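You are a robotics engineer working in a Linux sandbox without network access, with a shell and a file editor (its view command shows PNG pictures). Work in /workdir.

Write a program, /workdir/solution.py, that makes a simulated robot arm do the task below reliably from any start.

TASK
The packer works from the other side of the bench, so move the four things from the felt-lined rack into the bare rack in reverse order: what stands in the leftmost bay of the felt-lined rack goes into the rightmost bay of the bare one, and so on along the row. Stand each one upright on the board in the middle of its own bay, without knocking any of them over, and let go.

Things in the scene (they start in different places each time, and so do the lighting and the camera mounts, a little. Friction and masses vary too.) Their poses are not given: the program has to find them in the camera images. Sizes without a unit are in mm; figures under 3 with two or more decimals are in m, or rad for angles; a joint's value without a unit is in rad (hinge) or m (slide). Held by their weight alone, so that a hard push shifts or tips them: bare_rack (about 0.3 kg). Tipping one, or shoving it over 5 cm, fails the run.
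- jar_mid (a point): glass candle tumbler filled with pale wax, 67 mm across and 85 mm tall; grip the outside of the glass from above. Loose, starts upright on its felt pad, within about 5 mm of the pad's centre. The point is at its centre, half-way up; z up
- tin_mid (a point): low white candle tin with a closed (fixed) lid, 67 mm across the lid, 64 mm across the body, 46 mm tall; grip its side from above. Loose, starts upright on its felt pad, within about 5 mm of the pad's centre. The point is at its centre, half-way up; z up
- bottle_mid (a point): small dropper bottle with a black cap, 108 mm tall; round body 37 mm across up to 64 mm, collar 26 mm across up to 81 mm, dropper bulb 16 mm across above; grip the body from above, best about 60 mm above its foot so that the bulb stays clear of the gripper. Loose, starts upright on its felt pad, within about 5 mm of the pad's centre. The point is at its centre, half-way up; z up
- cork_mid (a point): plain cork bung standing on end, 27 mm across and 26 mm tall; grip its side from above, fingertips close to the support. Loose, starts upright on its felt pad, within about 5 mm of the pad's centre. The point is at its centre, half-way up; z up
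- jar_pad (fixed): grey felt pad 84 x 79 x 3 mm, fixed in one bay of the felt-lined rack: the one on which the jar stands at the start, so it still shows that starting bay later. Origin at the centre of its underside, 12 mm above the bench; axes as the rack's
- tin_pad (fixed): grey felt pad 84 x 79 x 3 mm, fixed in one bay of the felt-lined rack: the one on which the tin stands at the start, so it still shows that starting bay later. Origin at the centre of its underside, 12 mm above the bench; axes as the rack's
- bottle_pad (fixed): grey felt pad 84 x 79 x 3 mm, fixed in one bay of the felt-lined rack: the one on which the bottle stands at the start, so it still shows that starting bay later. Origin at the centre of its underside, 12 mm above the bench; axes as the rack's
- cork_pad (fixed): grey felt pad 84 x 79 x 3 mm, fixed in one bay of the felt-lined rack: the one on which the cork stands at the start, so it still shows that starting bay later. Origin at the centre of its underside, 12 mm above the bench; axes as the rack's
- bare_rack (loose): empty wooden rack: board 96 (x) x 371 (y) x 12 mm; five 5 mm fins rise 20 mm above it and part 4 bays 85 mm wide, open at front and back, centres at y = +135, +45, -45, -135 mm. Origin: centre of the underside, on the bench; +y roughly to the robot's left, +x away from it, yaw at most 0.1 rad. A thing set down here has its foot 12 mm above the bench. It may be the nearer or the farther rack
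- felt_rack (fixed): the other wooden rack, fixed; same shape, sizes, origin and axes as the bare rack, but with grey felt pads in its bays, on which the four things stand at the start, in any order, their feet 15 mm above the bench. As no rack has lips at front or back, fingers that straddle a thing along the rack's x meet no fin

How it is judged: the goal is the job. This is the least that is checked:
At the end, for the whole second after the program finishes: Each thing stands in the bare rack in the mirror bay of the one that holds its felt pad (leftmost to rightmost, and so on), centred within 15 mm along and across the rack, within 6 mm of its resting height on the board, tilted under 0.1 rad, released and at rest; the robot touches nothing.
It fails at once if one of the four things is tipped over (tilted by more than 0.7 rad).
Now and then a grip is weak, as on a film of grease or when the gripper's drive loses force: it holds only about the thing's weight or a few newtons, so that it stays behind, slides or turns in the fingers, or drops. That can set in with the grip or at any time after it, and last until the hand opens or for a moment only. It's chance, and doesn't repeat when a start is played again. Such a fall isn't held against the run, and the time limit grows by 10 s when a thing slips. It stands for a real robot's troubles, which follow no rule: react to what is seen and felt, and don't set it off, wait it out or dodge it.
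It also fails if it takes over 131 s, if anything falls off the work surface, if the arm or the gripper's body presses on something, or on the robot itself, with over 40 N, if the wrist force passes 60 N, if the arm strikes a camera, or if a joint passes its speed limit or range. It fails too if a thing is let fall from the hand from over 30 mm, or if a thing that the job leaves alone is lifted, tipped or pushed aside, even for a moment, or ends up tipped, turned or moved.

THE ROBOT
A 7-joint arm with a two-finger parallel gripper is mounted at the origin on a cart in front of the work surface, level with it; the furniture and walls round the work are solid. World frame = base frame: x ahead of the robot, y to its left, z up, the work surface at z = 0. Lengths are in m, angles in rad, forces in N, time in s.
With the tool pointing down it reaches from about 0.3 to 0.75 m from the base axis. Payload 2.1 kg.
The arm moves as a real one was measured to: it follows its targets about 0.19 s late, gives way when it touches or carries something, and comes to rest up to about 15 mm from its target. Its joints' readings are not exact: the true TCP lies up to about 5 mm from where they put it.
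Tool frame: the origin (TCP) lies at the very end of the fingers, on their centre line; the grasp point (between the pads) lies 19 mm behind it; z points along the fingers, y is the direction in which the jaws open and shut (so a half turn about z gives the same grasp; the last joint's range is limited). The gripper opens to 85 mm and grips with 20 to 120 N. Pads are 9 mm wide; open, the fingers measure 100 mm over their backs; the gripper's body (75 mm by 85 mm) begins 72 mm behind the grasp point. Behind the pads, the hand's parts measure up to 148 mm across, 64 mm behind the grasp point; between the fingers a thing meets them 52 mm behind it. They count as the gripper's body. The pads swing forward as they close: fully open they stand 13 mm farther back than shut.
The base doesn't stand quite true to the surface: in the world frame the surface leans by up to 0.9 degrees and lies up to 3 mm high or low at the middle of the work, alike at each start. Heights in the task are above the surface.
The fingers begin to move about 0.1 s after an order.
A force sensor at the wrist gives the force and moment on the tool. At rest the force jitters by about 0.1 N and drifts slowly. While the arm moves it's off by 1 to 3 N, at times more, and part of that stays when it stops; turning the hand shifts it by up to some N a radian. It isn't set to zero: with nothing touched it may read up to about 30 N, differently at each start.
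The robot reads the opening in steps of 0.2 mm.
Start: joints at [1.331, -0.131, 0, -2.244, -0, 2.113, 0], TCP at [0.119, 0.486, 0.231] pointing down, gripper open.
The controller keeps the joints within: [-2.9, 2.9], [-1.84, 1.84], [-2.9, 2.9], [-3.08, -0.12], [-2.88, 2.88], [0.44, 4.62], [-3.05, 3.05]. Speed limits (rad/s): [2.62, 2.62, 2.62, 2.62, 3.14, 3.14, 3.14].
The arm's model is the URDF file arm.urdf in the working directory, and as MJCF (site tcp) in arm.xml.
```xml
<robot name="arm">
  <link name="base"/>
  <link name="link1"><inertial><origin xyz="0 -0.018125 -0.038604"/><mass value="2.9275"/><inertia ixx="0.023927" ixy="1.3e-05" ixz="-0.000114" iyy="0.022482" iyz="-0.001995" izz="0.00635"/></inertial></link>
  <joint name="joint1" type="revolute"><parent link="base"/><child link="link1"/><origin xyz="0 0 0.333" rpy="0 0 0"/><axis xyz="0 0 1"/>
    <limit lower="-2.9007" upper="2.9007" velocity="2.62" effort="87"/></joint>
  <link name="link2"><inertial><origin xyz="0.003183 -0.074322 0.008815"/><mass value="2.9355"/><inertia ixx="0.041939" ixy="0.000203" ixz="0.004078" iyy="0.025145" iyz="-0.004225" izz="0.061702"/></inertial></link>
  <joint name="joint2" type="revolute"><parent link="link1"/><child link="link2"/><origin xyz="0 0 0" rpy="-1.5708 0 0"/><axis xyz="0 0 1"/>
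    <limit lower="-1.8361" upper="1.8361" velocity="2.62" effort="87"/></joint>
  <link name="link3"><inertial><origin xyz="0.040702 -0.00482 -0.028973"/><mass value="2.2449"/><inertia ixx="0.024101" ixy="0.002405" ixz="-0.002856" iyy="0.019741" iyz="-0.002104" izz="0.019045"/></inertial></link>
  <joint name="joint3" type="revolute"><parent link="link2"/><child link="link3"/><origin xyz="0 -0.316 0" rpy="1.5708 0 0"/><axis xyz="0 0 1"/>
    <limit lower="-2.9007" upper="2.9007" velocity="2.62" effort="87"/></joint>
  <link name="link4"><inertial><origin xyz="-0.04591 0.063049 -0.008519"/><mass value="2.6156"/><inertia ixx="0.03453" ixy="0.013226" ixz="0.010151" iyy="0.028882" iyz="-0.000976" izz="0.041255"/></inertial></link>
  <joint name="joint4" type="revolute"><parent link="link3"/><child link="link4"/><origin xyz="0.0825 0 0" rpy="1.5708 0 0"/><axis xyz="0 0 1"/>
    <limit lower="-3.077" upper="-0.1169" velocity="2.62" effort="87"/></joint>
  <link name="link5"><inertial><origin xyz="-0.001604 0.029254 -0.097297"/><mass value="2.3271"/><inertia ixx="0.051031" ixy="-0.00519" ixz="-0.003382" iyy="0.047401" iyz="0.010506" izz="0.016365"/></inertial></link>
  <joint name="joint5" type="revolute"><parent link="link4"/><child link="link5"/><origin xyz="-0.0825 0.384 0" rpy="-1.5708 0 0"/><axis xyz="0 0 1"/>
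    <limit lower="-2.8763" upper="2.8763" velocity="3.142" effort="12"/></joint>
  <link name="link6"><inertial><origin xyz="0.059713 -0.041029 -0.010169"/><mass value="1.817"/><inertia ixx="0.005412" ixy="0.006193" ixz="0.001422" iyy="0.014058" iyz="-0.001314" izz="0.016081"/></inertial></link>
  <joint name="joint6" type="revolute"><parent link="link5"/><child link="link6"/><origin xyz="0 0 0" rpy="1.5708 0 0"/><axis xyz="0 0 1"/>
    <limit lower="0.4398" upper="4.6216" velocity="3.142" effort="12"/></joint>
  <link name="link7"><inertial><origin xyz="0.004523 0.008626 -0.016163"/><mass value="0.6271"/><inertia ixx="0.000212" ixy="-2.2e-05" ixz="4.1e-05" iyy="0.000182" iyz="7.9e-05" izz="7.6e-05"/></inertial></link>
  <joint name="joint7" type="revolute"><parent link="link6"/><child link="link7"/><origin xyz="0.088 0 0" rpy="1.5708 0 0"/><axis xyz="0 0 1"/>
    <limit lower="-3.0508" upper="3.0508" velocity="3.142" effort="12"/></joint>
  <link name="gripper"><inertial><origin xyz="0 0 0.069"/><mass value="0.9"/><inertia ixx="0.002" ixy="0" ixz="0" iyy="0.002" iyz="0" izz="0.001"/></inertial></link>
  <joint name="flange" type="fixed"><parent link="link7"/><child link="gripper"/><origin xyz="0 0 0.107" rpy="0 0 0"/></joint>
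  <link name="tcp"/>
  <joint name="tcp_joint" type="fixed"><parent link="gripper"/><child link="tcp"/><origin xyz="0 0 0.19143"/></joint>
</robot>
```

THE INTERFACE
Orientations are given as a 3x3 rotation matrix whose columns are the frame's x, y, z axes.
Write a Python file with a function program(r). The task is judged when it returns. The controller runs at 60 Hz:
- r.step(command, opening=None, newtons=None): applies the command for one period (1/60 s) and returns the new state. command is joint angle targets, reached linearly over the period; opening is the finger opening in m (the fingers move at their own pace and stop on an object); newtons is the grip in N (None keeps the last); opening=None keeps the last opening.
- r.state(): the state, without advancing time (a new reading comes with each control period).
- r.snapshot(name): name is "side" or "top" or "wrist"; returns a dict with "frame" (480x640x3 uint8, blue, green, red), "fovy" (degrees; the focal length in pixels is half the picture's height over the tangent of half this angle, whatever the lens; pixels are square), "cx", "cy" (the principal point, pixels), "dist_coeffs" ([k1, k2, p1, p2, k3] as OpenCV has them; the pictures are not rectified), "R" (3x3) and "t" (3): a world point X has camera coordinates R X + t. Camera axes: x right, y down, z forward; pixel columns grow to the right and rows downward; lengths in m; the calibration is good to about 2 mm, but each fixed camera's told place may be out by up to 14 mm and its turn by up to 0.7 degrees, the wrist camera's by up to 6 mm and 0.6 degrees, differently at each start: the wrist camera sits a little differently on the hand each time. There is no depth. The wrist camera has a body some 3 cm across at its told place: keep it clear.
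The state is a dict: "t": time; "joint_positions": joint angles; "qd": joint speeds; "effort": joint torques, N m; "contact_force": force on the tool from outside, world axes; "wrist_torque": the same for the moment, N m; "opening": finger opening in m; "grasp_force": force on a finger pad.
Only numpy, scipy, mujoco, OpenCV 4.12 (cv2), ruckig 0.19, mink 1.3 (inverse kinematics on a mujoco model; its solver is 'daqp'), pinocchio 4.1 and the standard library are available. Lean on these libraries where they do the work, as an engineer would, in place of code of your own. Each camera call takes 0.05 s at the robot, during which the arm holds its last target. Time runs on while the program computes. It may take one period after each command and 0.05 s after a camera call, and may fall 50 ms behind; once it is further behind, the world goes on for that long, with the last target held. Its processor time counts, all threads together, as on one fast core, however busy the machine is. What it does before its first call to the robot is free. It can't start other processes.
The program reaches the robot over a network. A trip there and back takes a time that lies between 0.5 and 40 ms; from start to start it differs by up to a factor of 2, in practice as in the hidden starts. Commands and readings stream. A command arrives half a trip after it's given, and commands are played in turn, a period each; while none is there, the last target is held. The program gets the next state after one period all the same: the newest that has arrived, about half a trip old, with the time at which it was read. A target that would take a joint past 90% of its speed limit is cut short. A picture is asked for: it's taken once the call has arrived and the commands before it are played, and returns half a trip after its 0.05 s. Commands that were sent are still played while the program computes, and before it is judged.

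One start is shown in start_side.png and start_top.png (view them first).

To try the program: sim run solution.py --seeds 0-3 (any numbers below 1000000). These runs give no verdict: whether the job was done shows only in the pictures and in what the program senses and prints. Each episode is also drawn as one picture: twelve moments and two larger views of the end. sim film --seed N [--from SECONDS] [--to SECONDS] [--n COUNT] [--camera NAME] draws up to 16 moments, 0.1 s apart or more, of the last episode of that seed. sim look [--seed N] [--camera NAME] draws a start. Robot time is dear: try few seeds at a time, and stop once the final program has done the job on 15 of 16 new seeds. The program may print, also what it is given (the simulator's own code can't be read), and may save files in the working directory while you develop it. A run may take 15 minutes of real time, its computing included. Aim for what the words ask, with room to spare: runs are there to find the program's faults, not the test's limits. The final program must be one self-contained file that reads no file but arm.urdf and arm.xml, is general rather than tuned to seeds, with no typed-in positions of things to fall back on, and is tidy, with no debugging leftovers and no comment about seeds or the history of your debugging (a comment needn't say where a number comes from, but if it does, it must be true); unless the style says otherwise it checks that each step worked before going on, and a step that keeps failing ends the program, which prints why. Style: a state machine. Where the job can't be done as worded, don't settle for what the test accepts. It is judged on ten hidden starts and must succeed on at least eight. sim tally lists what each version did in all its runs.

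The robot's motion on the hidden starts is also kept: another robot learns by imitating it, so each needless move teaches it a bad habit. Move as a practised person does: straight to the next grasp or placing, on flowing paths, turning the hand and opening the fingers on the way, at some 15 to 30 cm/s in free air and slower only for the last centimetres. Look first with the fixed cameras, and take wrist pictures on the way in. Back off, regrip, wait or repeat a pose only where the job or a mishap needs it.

View /workdir/start_side.png

View /workdir/start_top.png

```bash
cd /workdir; ls -la; cat arm.xml; sim --help; nproc; python -V; pip list 2>/dev/null
```

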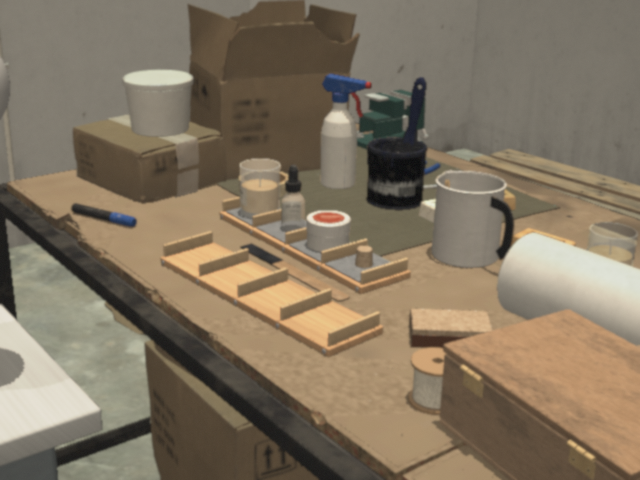

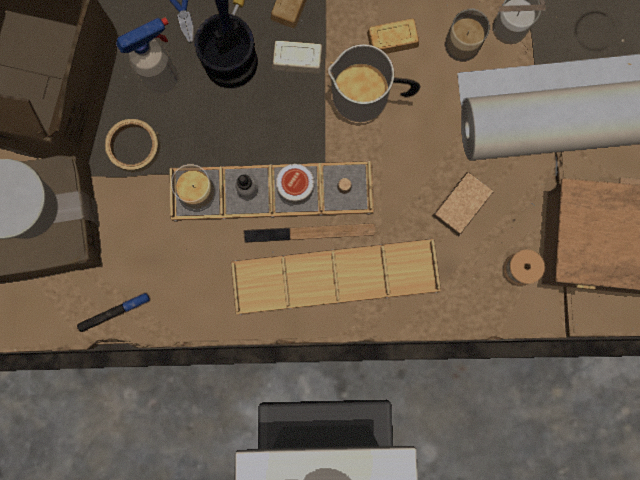

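```text
total 884
drwxr-xr-x  3 agent agent   4096 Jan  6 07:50 .
drwxr-xr-x 23 root  root    4096 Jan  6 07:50 ..
-rw-r--r--  1 agent agent   3549 Jan  1  1970 arm.urdf
-rw-r--r--  1 agent agent   2520 Jan  1  1970 arm.xml
drwxr-xr-x  2 agent agent   4096 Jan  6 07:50 pics
-rw-r--r--  1 agent agent 361053 Jan  1  1970 start_side.png
-rw-r--r--  1 agent agent 517044 Jan  1  1970 start_top.png
<mujoco model="arm">
  <compiler angle="radian" eulerseq="XYZ"/>
  <worldbody>
    <body name="link1" pos="0 0 0.333" euler="0 0 0">
      <joint name="joint1" axis="0 0 1" range="-2.9007 2.9007" armature="0.186"/>
      <inertial pos="0 -0.018125 -0.038604" mass="2.9275" fullinertia="0.023927 0.022482 0.00635 1.3e-05 -0.000114 -0.001995"/>
      <body name="link2" pos="0 0 0" euler="-1.5708 0 0">
        <joint name="joint2" axis="0 0 1" range="-1.8361 1.8361" armature="0.12"/>
        <inertial pos="0.003183 -0.074322 0.008815" mass="2.9355" fullinertia="0.041939 0.025145 0.061702 0.000203 0.004078 -0.004225"/>
        <body name="link3" pos="0 -0.316 0" euler="1.5708 0 0">
          <joint name="joint3" axis="0 0 1" range="-2.9007 2.9007" armature="0.113"/>
          <inertial pos="0.040702 -0.00482 -0.028973" mass="2.2449" fullinertia="0.024101 0.019741 0.019045 0.002405 -0.002856 -0.002104"/>
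          <body name="link4" pos="0.0825 0 0" euler="1.5708 0 0">
            <joint name="joint4" axis="0 0 1" range="-3.077 -0.1169" armature="0.0824"/>
            <inertial pos="-0.04591 0.063049 -0.008519" mass="2.6156" fullinertia="0.03453 0.028882 0.041255 0.013226 0.010151 -0.000976"/>
            <body name="link5" pos="-0.0825 0.384 0" euler="-1.5708 0 0">
              <joint name="joint5" axis="0 0 1" range="-2.8763 2.8763" armature="0.0737"/>
              <inertial pos="-0.001604 0.029254 -0.097297" mass="2.3271" fullinertia="0.051031 0.047401 0.016365 -0.00519 -0.003382 0.010506"/>
              <body name="link6" pos="0 0 0" euler="1.5708 0 0">
                <joint name="joint6" axis="0 0 1" range="0.4398 4.6216" armature="0.0347"/>
                <inertial pos="0.059713 -0.041029 -0.010169" mass="1.817" fullinertia="0.005412 0.014058 0.016081 0.006193 0.001422 -0.001314"/>
                <body name="link7" pos="0.088 0 0" euler="1.5708 0 0">
                  <joint name="joint7" axis="0 0 1" range="-3.0508 3.0508" armature="0.0344"/>
                  <inertial pos="0.004523 0.008626 -0.016163" mass="0.6271" fullinertia="0.000212 0.000182 7.6e-05 -2.2e-05 4.1e-05 7.9e-05"/>
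                  <body name="gripper" pos="0 0 0.107" euler="0 0 0">
                    <inertial pos="0 0 0.069" mass="0.9" diaginertia="0.002 0.002 0.001"/>
                    <site name="tcp" pos="0 0 0.19143"/>
                  </body>
                </body>
              </body>
            </body>
          </body>
        </body>
      </body>
    </body>
  </worldbody>
</mujoco>usage: sim [-h] {run,look,film,tally} ...

positional arguments:
  {run,look,film,tally}

options:
  -h, --help            show this help message and exit
4
Python 3.13.15
```

```bash
cd /workdir; for c in run look film tally; do sim $c --help; done; ls pics; for s in 1 2 3 4 5 6; do sim look --seed $s; done; ls pics
```

```text
usage: sim run [-h] [--seeds SEEDS] [--film] program

positional arguments:
  program

options:
  -h, --help     show this help message and exit
  --seeds SEEDS
  --film
usage: sim look [-h] [--seed SEED] [--camera CAMERA]

options:
  -h, --help       show this help message and exit
  --seed SEED
  --camera CAMERA
usage: sim film [-h] [--seed SEED] [--from START] [--to STOP] [--n N]
                [--camera CAMERA]

options:
  -h, --help       show this help message and exit
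  --seed SEED
  --from START
  --to STOP
  --n N
  --camera CAMERA
usage: sim tally [-h] [program]

positional arguments:
  program

options:
  -h, --help  show this help message and exit
picture: /workdir/pics/look_1.png
picture: /workdir/pics/look_2.png
picture: /workdir/pics/look_3.png
picture: /workdir/pics/look_4.png
picture: /workdir/pics/look_5.png
picture: /workdir/pics/look_6.png
look_1.png
look_2.png
look_3.png
look_4.png
look_5.png
look_6.png
```

```bash
cd /workdir; python -c "
import cv2
print(cv2.imread('pics/look_1.png').shape)"
```

View /workdir/pics/look_1.png

```text
(480, 640, 3)
```

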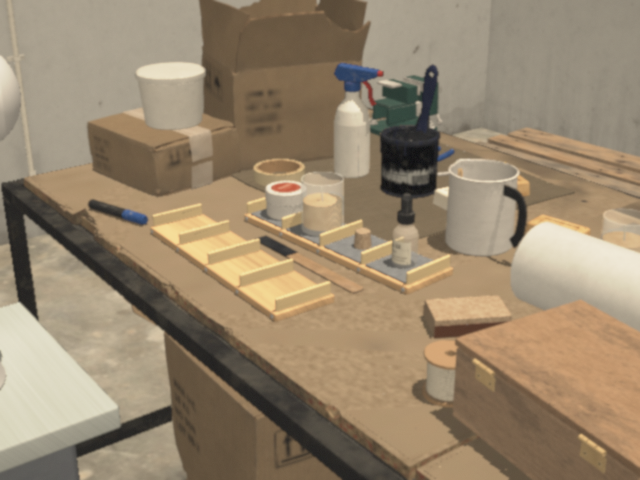

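```bash
cd /workdir; mkdir -p data; cat > cap.py <<'E'
import pickle,os,time,numpy as np
def program(r):
    d={n:r.snapshot(n) for n in ('top','side','wrist')}
    d['state']=r.state()
    k=len(os.listdir('data'))
    pickle.dump(d,open(f'data/s_{time.time_ns()}.pkl','wb'))
    np.set_printoptions(precision=4,suppress=True)
    for n in ('top','side','wrist'):
        s=d[n];R=np.array(s['R']);t=np.array(s['t'])
        print(n,s['fovy'],s['cx'],s['cy'],s['dist_coeffs'],-R.T@t,R.ravel())
    print(d['state'])
E
time sim run cap.py --seeds 0-1; ls data pics
```

```text
seed 0: ran (1.47 s)
  peaks (forces smoothed over 0.04 s; joint_speed as a share of its limit): {'wrist_N': 0.04, 'joint_speed': 0.0}
  printed:
    top 34.7122409714292 319.9411749305845 234.67063011339235 [0.0931 0.     0.     0.     0.    ] [0.3608 0.0176 1.378 ] [-0.003  -1.     -0.0032 -0.99    0.0035 -0.1412  0.1412  0.0027 -0.99  ]
    side 29.32776925882814 312.3935201376653 235.35514922908834 [-0.0327  0.      0.      0.      0.    ] [-0.1989 -0.9975  0.5346] [ 0.8025 -0.5962 -0.024  -0.2297 -0.2716 -0.9346  0.5506  0.7555 -0.3549]
    wrist 48.40415175925472 319.30690901817496 249.7331276209935 [0.0177 0.     0.     0.     0.    ] [0.0817 0.4219 0.4025] [-0.9711  0.2386 -0.0002  0.2307  0.9393  0.2539  0.0608  0.2465 -0.9672]
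    {'t': 0.175, 'joint_positions': array([ 1.331 , -0.1316,  0.    , -2.2445, -0.    ,  2.1126, -0.    ]), 'qd': array([ 0.0001,  0.0007, -0.001 ,  0.0005, -0.0005,  0.0001, -0.0006]), 'effort': array([  0.1952, -26.4466,   0.0887,  23.1772,   0.6802,   2.3849,
             0.0309]), 'contact_force': array([  3.6207,   6.9675, -11.4667]), 'wrist_torque': array([ 0.1789, -0.205 , -0.0768]), 'grasp_force': 0.0, 'opening': 0.085462}
seed 1: ran (1.48 s)
  peaks (forces smoothed over 0.04 s; joint_speed as a share of its limit): {'wrist_N': 0.04, 'joint_speed': 0.0}
  printed:
    top 34.7122409714292 319.9411749305845 234.67063011339235 [0.0931 0.     0.     0.     0.    ] [0.3508 0.01   1.367 ] [-0.0189 -0.9998 -0.0054 -0.9929  0.0194 -0.1175  0.1175  0.0032 -0.9931]
    side 29.32776925882814 312.3935201376653 235.35514922908834 [-0.0327  0.      0.      0.      0.    ] [-0.1813 -0.9935  0.559 ] [ 0.8062 -0.5916 -0.0069 -0.2347 -0.3092 -0.9216  0.5431  0.7446 -0.3881]
    wrist 48.40415175925472 319.30690901817496 249.7331276209935 [0.0177 0.     0.     0.     0.    ] [0.0817 0.4219 0.4025] [-0.9711  0.2386 -0.0002  0.2307  0.9393  0.2539  0.0608  0.2465 -0.9672]
    {'t': 0.1833, 'joint_positions': array([ 1.331 , -0.1316, -0.    , -2.2445, -0.    ,  2.1126, -0.    ]), 'qd': array([-0.0003,  0.0005,  0.0005,  0.0018, -0.0007, -0.0015, -0.0006]), 'effort': array([  0.195 , -26.4432,   0.0833,  23.1762,   0.6861,   2.3823,
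             0.0223]), 'contact_force': array([ 1.0857, -6.4966, -2.936 ]), 'wrist_torque': array([-0.091 ,  0.0284, -0.0587]), 'grasp_force': 0.0, 'opening': 0.085462}
2 run
data:
s_1799222142703403608.pkl
s_1799222145170498239.pkl

pics:
look_1.png
look_2.png
look_3.png
look_4.png
look_5.png
look_6.png

real	0m38.577s
user	0m0.042s
sys	0m0.071s
```

```bash
cd /workdir; time sim run cap.py --seeds 2-13 | grep -E "^seed|top|side"; cat > mont.py <<'E'
import pickle,glob,cv2,numpy as np
fs=sorted(glob.glob('data/s_*'))
D=[pickle.load(open(f,'rb')) for f in fs]
for k in range(0,len(D),6):
    im=[cv2.resize(d['top']['frame'][100:370,100:540],None,fx=1.8,fy=1.8,interpolation=cv2.INTER_CUBIC) for d in D[k:k+6]]
    while len(im)<6: im.append(im[0]*0)
    cv2.imwrite(f'm{k//6}.png',np.vstack([np.hstack(im[i:i+2]) for i in (0,2,4)]))
cv2.imwrite('w.png',D[0]['wrist']['frame'])
E
python mont.py
```

View /workdir/m0.png

View /workdir/m1.png

View /workdir/w.png

```text
seed 2: ran (1.48 s)
    top 34.7122409714292 319.9411749305845 234.67063011339235 [0.0931 0.     0.     0.     0.    ] [ 0.3438 -0.0015  1.4047] [-0.0304 -0.9994 -0.0136 -0.9895  0.032  -0.1411  0.1414  0.0092 -0.9899]
    side 29.32776925882814 312.3935201376653 235.35514922908834 [-0.0327  0.      0.      0.      0.    ] [-0.174  -0.9936  0.5555] [ 0.8133 -0.5817 -0.0125 -0.2108 -0.2745 -0.9382  0.5424  0.7657 -0.3458]
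seed 3: ran (1.48 s)
    top 34.7122409714292 319.9411749305845 234.67063011339235 [0.0931 0.     0.     0.     0.    ] [ 0.3581 -0.0014  1.3981] [-0.0121 -0.9999 -0.0042 -0.9921  0.0125 -0.1247  0.1247  0.0027 -0.9922]
    side 29.32776925882814 312.3935201376653 235.35514922908834 [-0.0327  0.      0.      0.      0.    ] [-0.1996 -0.9924  0.5534] [ 0.8135 -0.5803  0.0386 -0.186  -0.3225 -0.9281  0.551   0.7479 -0.3703]
seed 4: ran (1.48 s)
    top 34.7122409714292 319.9411749305845 234.67063011339235 [0.0931 0.     0.     0.     0.    ] [0.3547 0.0071 1.3602] [-0.038  -0.9993 -0.0015 -0.989   0.0378 -0.1433  0.1432 -0.0039 -0.9897]
    side 29.32776925882814 312.3935201376653 235.35514922908834 [-0.0327  0.      0.      0.      0.    ] [-0.1926 -0.995   0.5596] [ 0.8067 -0.5906  0.0192 -0.2    -0.3034 -0.9316  0.5561  0.7477 -0.3629]
seed 5: ran (1.5 s)
    top 34.7122409714292 319.9411749305845 234.67063011339235 [0.0931 0.     0.     0.     0.    ] [0.3313 0.0057 1.3923] [-0.0251 -0.9997 -0.0034 -0.9883  0.0253 -0.1506  0.1506 -0.0004 -0.9886]
    side 29.32776925882814 312.3935201376653 235.35514922908834 [-0.0327  0.      0.      0.      0.    ] [-0.1746 -1.0044  0.5493] [ 0.8252 -0.5645 -0.0165 -0.2131 -0.2842 -0.9348  0.523   0.7749 -0.3549]
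seed 6: ran (1.61 s, 0.11 s of it while the program computed)
    top 34.7122409714292 319.9411749305845 234.67063011339235 [0.0931 0.     0.     0.     0.    ] [ 0.3355 -0.0111  1.3989] [ 0.0269 -0.9996 -0.0018 -0.9901 -0.0264 -0.1376  0.1375  0.0055 -0.9905]
    side 29.32776925882814 312.3935201376653 235.35514922908834 [-0.0327  0.      0.      0.      0.    ] [-0.1996 -0.9952  0.5652] [ 0.8143 -0.5802  0.014  -0.1998 -0.3029 -0.9318  0.5449  0.756  -0.3626]
seed 7: ran (1.54 s, 0.06 s of it while the program computed)
    top 34.7122409714292 319.9411749305845 234.67063011339235 [0.0931 0.     0.     0.     0.    ] [0.3501 0.0147 1.3658] [-0.0124 -0.9997  0.0209 -0.9912  0.0095 -0.1318  0.1315 -0.0224 -0.9911]
    side 29.32776925882814 312.3935201376653 235.35514922908834 [-0.0327  0.      0.      0.      0.    ] [-0.199  -1.0121  0.5337] [ 0.8221 -0.5688  0.0239 -0.1761 -0.2939 -0.9395  0.5414  0.7682 -0.3418]
seed 8: ran (1.48 s)
    top 34.7122409714292 319.9411749305845 234.67063011339235 [0.0931 0.     0.     0.     0.    ] [0.33   0.0083 1.392 ] [-0.0315 -0.9995  0.0066 -0.9874  0.0301 -0.1553  0.155  -0.0114 -0.9879]
    side 29.32776925882814 312.3935201376653 235.35514922908834 [-0.0327  0.      0.      0.      0.    ] [-0.1728 -0.9939  0.5575] [ 0.802  -0.5972 -0.0117 -0.2362 -0.299  -0.9246  0.5487  0.7443 -0.3809]
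seed 9: ran (1.48 s)
    top 34.7122409714292 319.9411749305845 234.67063011339235 [0.0931 0.     0.     0.     0.    ] [0.334  0.0053 1.3947] [ 0.0071 -0.9999 -0.0157 -0.9878 -0.0046 -0.1556  0.1555  0.0166 -0.9877]
    side 29.32776925882814 312.3935201376653 235.35514922908834 [-0.0327  0.      0.      0.      0.    ] [-0.1816 -1.0147  0.539 ] [ 0.8255 -0.5642  0.0134 -0.1883 -0.2978 -0.9359  0.532   0.7701 -0.352 ]
seed 10: ran (1.49 s)
    top 34.7122409714292 319.9411749305845 234.67063011339235 [0.0931 0.     0.     0.     0.    ] [ 0.3445 -0.0029  1.3989] [-0.0313 -0.9995  0.0002 -0.9904  0.0309 -0.135   0.1349 -0.0045 -0.9908]
    side 29.32776925882814 312.3935201376653 235.35514922908834 [-0.0327  0.      0.      0.      0.    ] [-0.185  -0.9704  0.54  ] [ 0.821  -0.5705  0.0239 -0.1813 -0.3001 -0.9365  0.5415  0.7645 -0.3498]
seed 11: ran (1.54 s, 0.06 s of it while the program computed)
    top 34.7122409714292 319.9411749305845 234.67063011339235 [0.0931 0.     0.     0.     0.    ] [0.3281 0.0041 1.368 ] [ 0.0117 -0.9999 -0.0036 -0.9875 -0.011  -0.1573  0.1572  0.0054 -0.9876]
    side 29.32776925882814 312.3935201376653 235.35514922908834 [-0.0327  0.      0.      0.      0.    ] [-0.1909 -1.001   0.5484] [ 0.8235 -0.5669  0.0207 -0.1759 -0.2899 -0.9408  0.5393  0.7711 -0.3384]
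seed 12: ran (1.5 s)
    top 34.7122409714292 319.9411749305845 234.67063011339235 [0.0931 0.     0.     0.     0.    ] [ 0.3317 -0.0011  1.397 ] [ 0.0205 -0.9998 -0.0043 -0.9885 -0.0196 -0.1498  0.1496  0.0073 -0.9887]
    side 29.32776925882814 312.3935201376653 235.35514922908834 [-0.0327  0.      0.      0.      0.    ] [-0.179  -1.0045  0.5608] [ 0.8226 -0.5686  0.0075 -0.197  -0.2974 -0.9342  0.5335  0.767  -0.3566]
seed 13: ran (1.49 s)
    top 34.7122409714292 319.9411749305845 234.67063011339235 [0.0931 0.     0.     0.     0.    ] [ 0.3551 -0.0055  1.3801] [-0.0201 -0.9995 -0.024  -0.9912  0.0231 -0.1302  0.1307  0.0212 -0.9912]
    side 29.32776925882814 312.3935201376653 235.35514922908834 [-0.0327  0.      0.      0.      0.    ] [-0.1719 -1.0153  0.5467] [ 0.8132 -0.5816 -0.0214 -0.2184 -0.2708 -0.9375  0.5395  0.7671 -0.3472]

real	1m28.085s
user	0m0.040s
sys	0m0.015s
```

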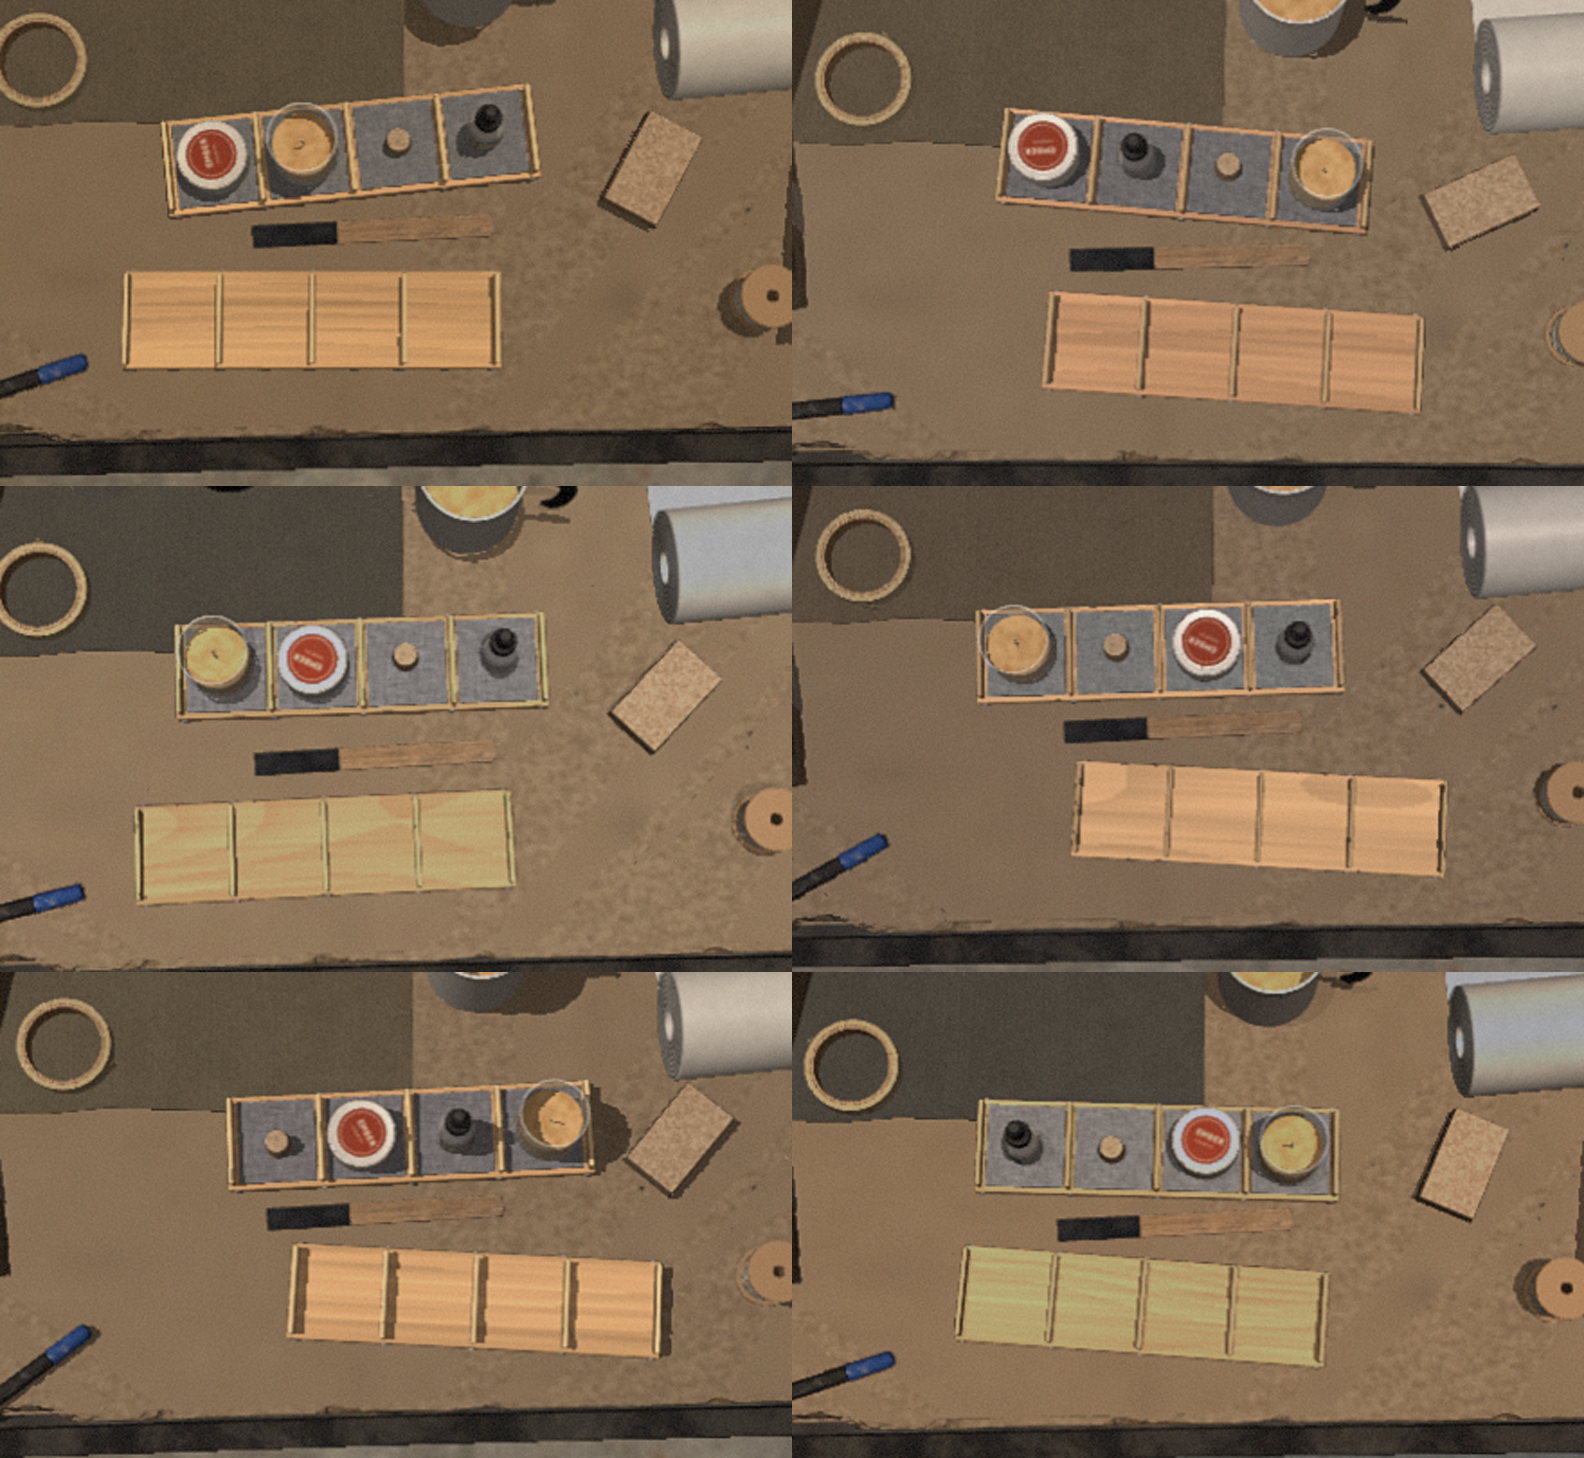

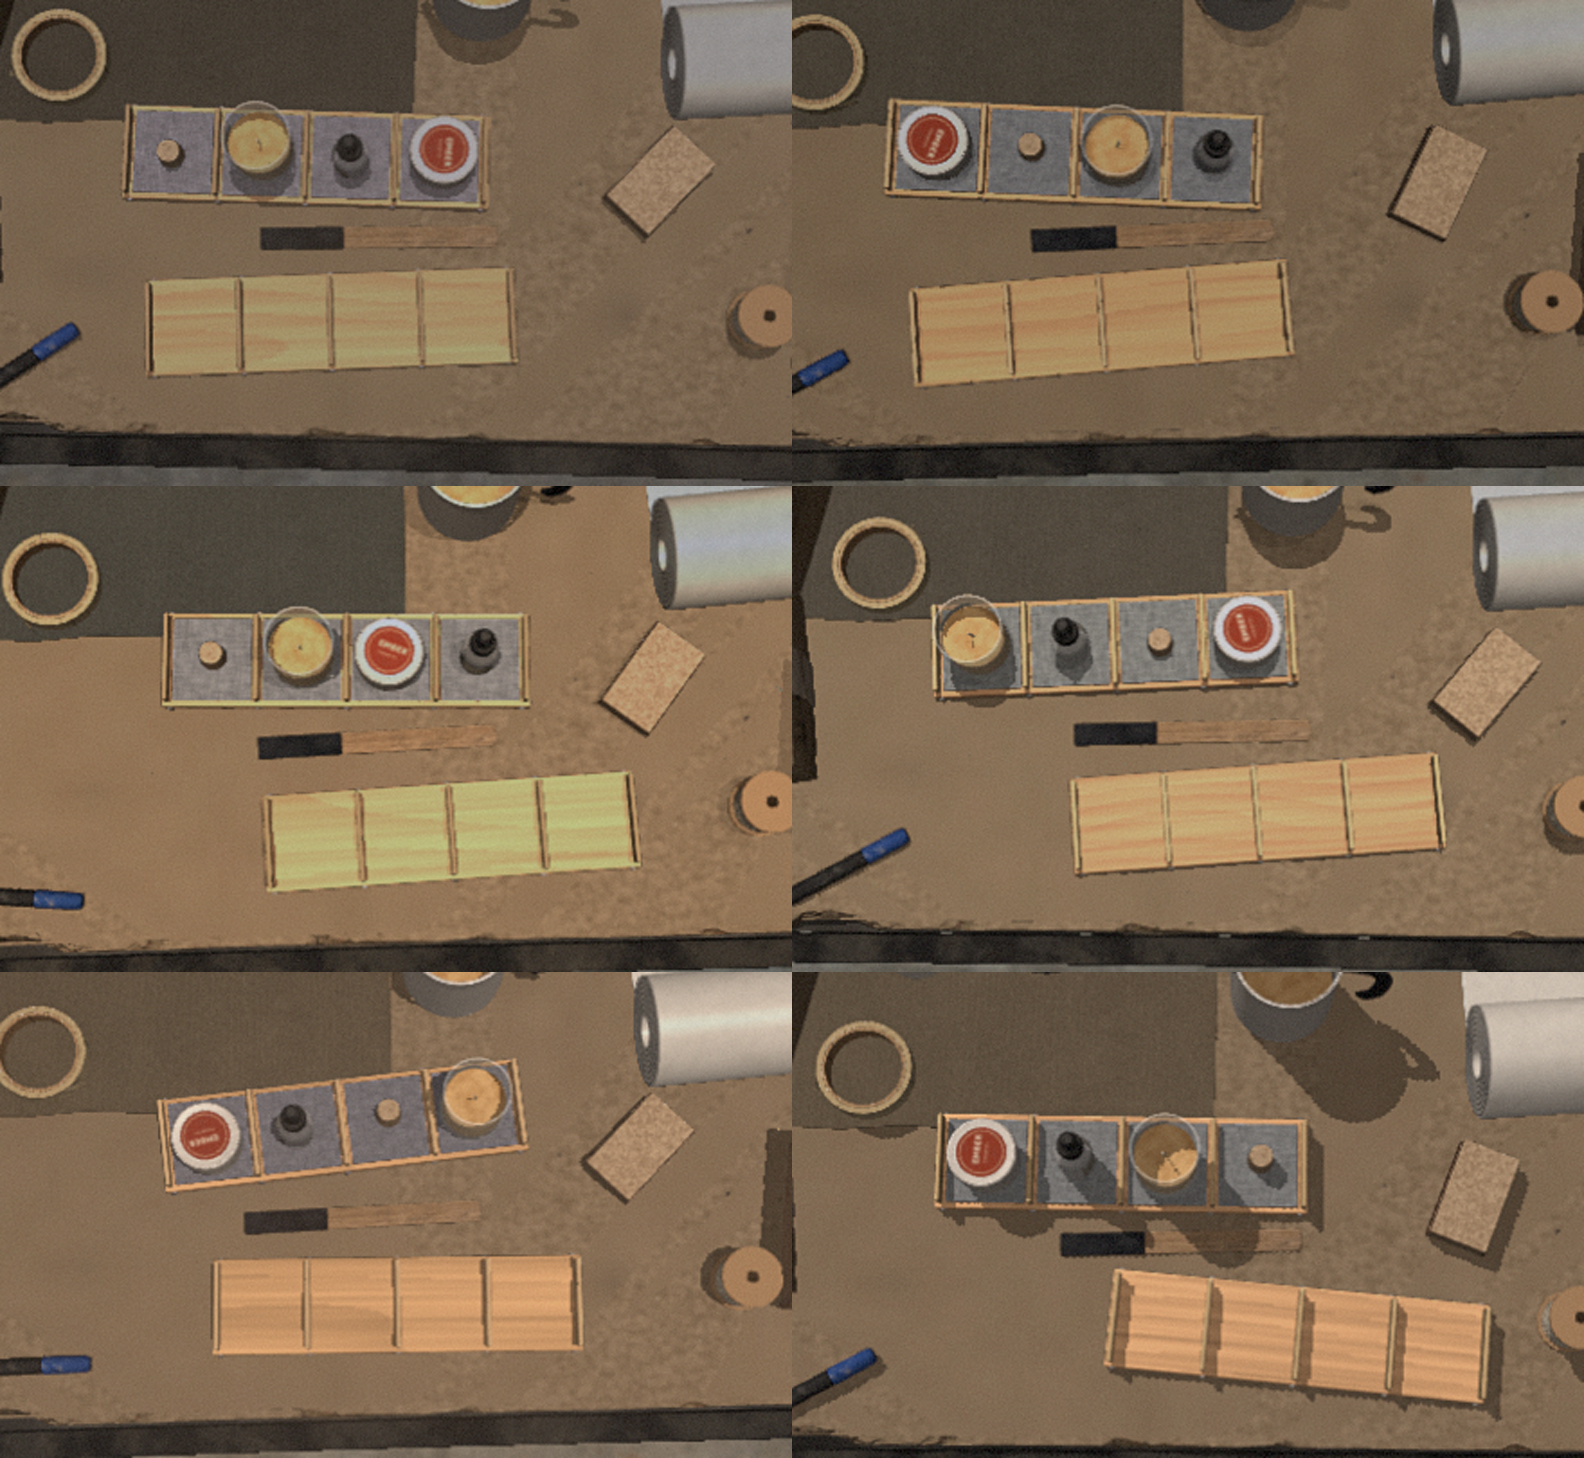

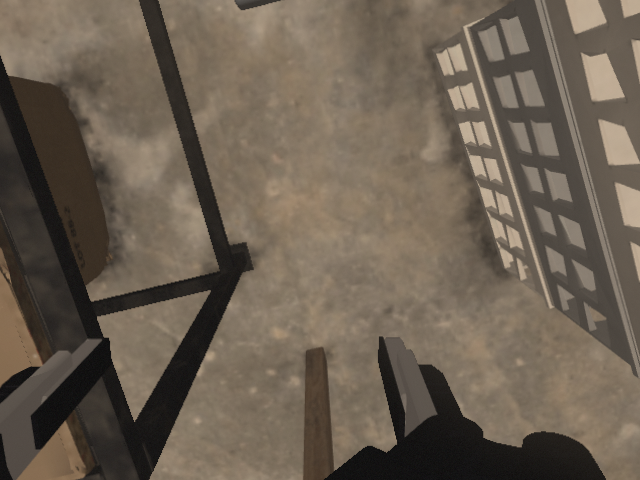

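```bash
cd /workdir; cat > mont2.py <<'E'
import pickle,glob,cv2,numpy as np
fs=sorted(glob.glob('data/s_*'))
D=[pickle.load(open(f,'rb')) for f in fs]
g=lambda a:(255*(a/255.)**0.6).astype(np.uint8)
im=[cv2.resize(g(d['wrist']['frame'][300:480,0:520]),None,fx=1.5,fy=1.5,interpolation=cv2.INTER_CUBIC) for d in D[:12]]
cv2.imwrite('w.png',np.vstack([np.hstack(im[i:i+2]) for i in range(0,12,2)]))
E
python mont2.py
```

View /workdir/w.png

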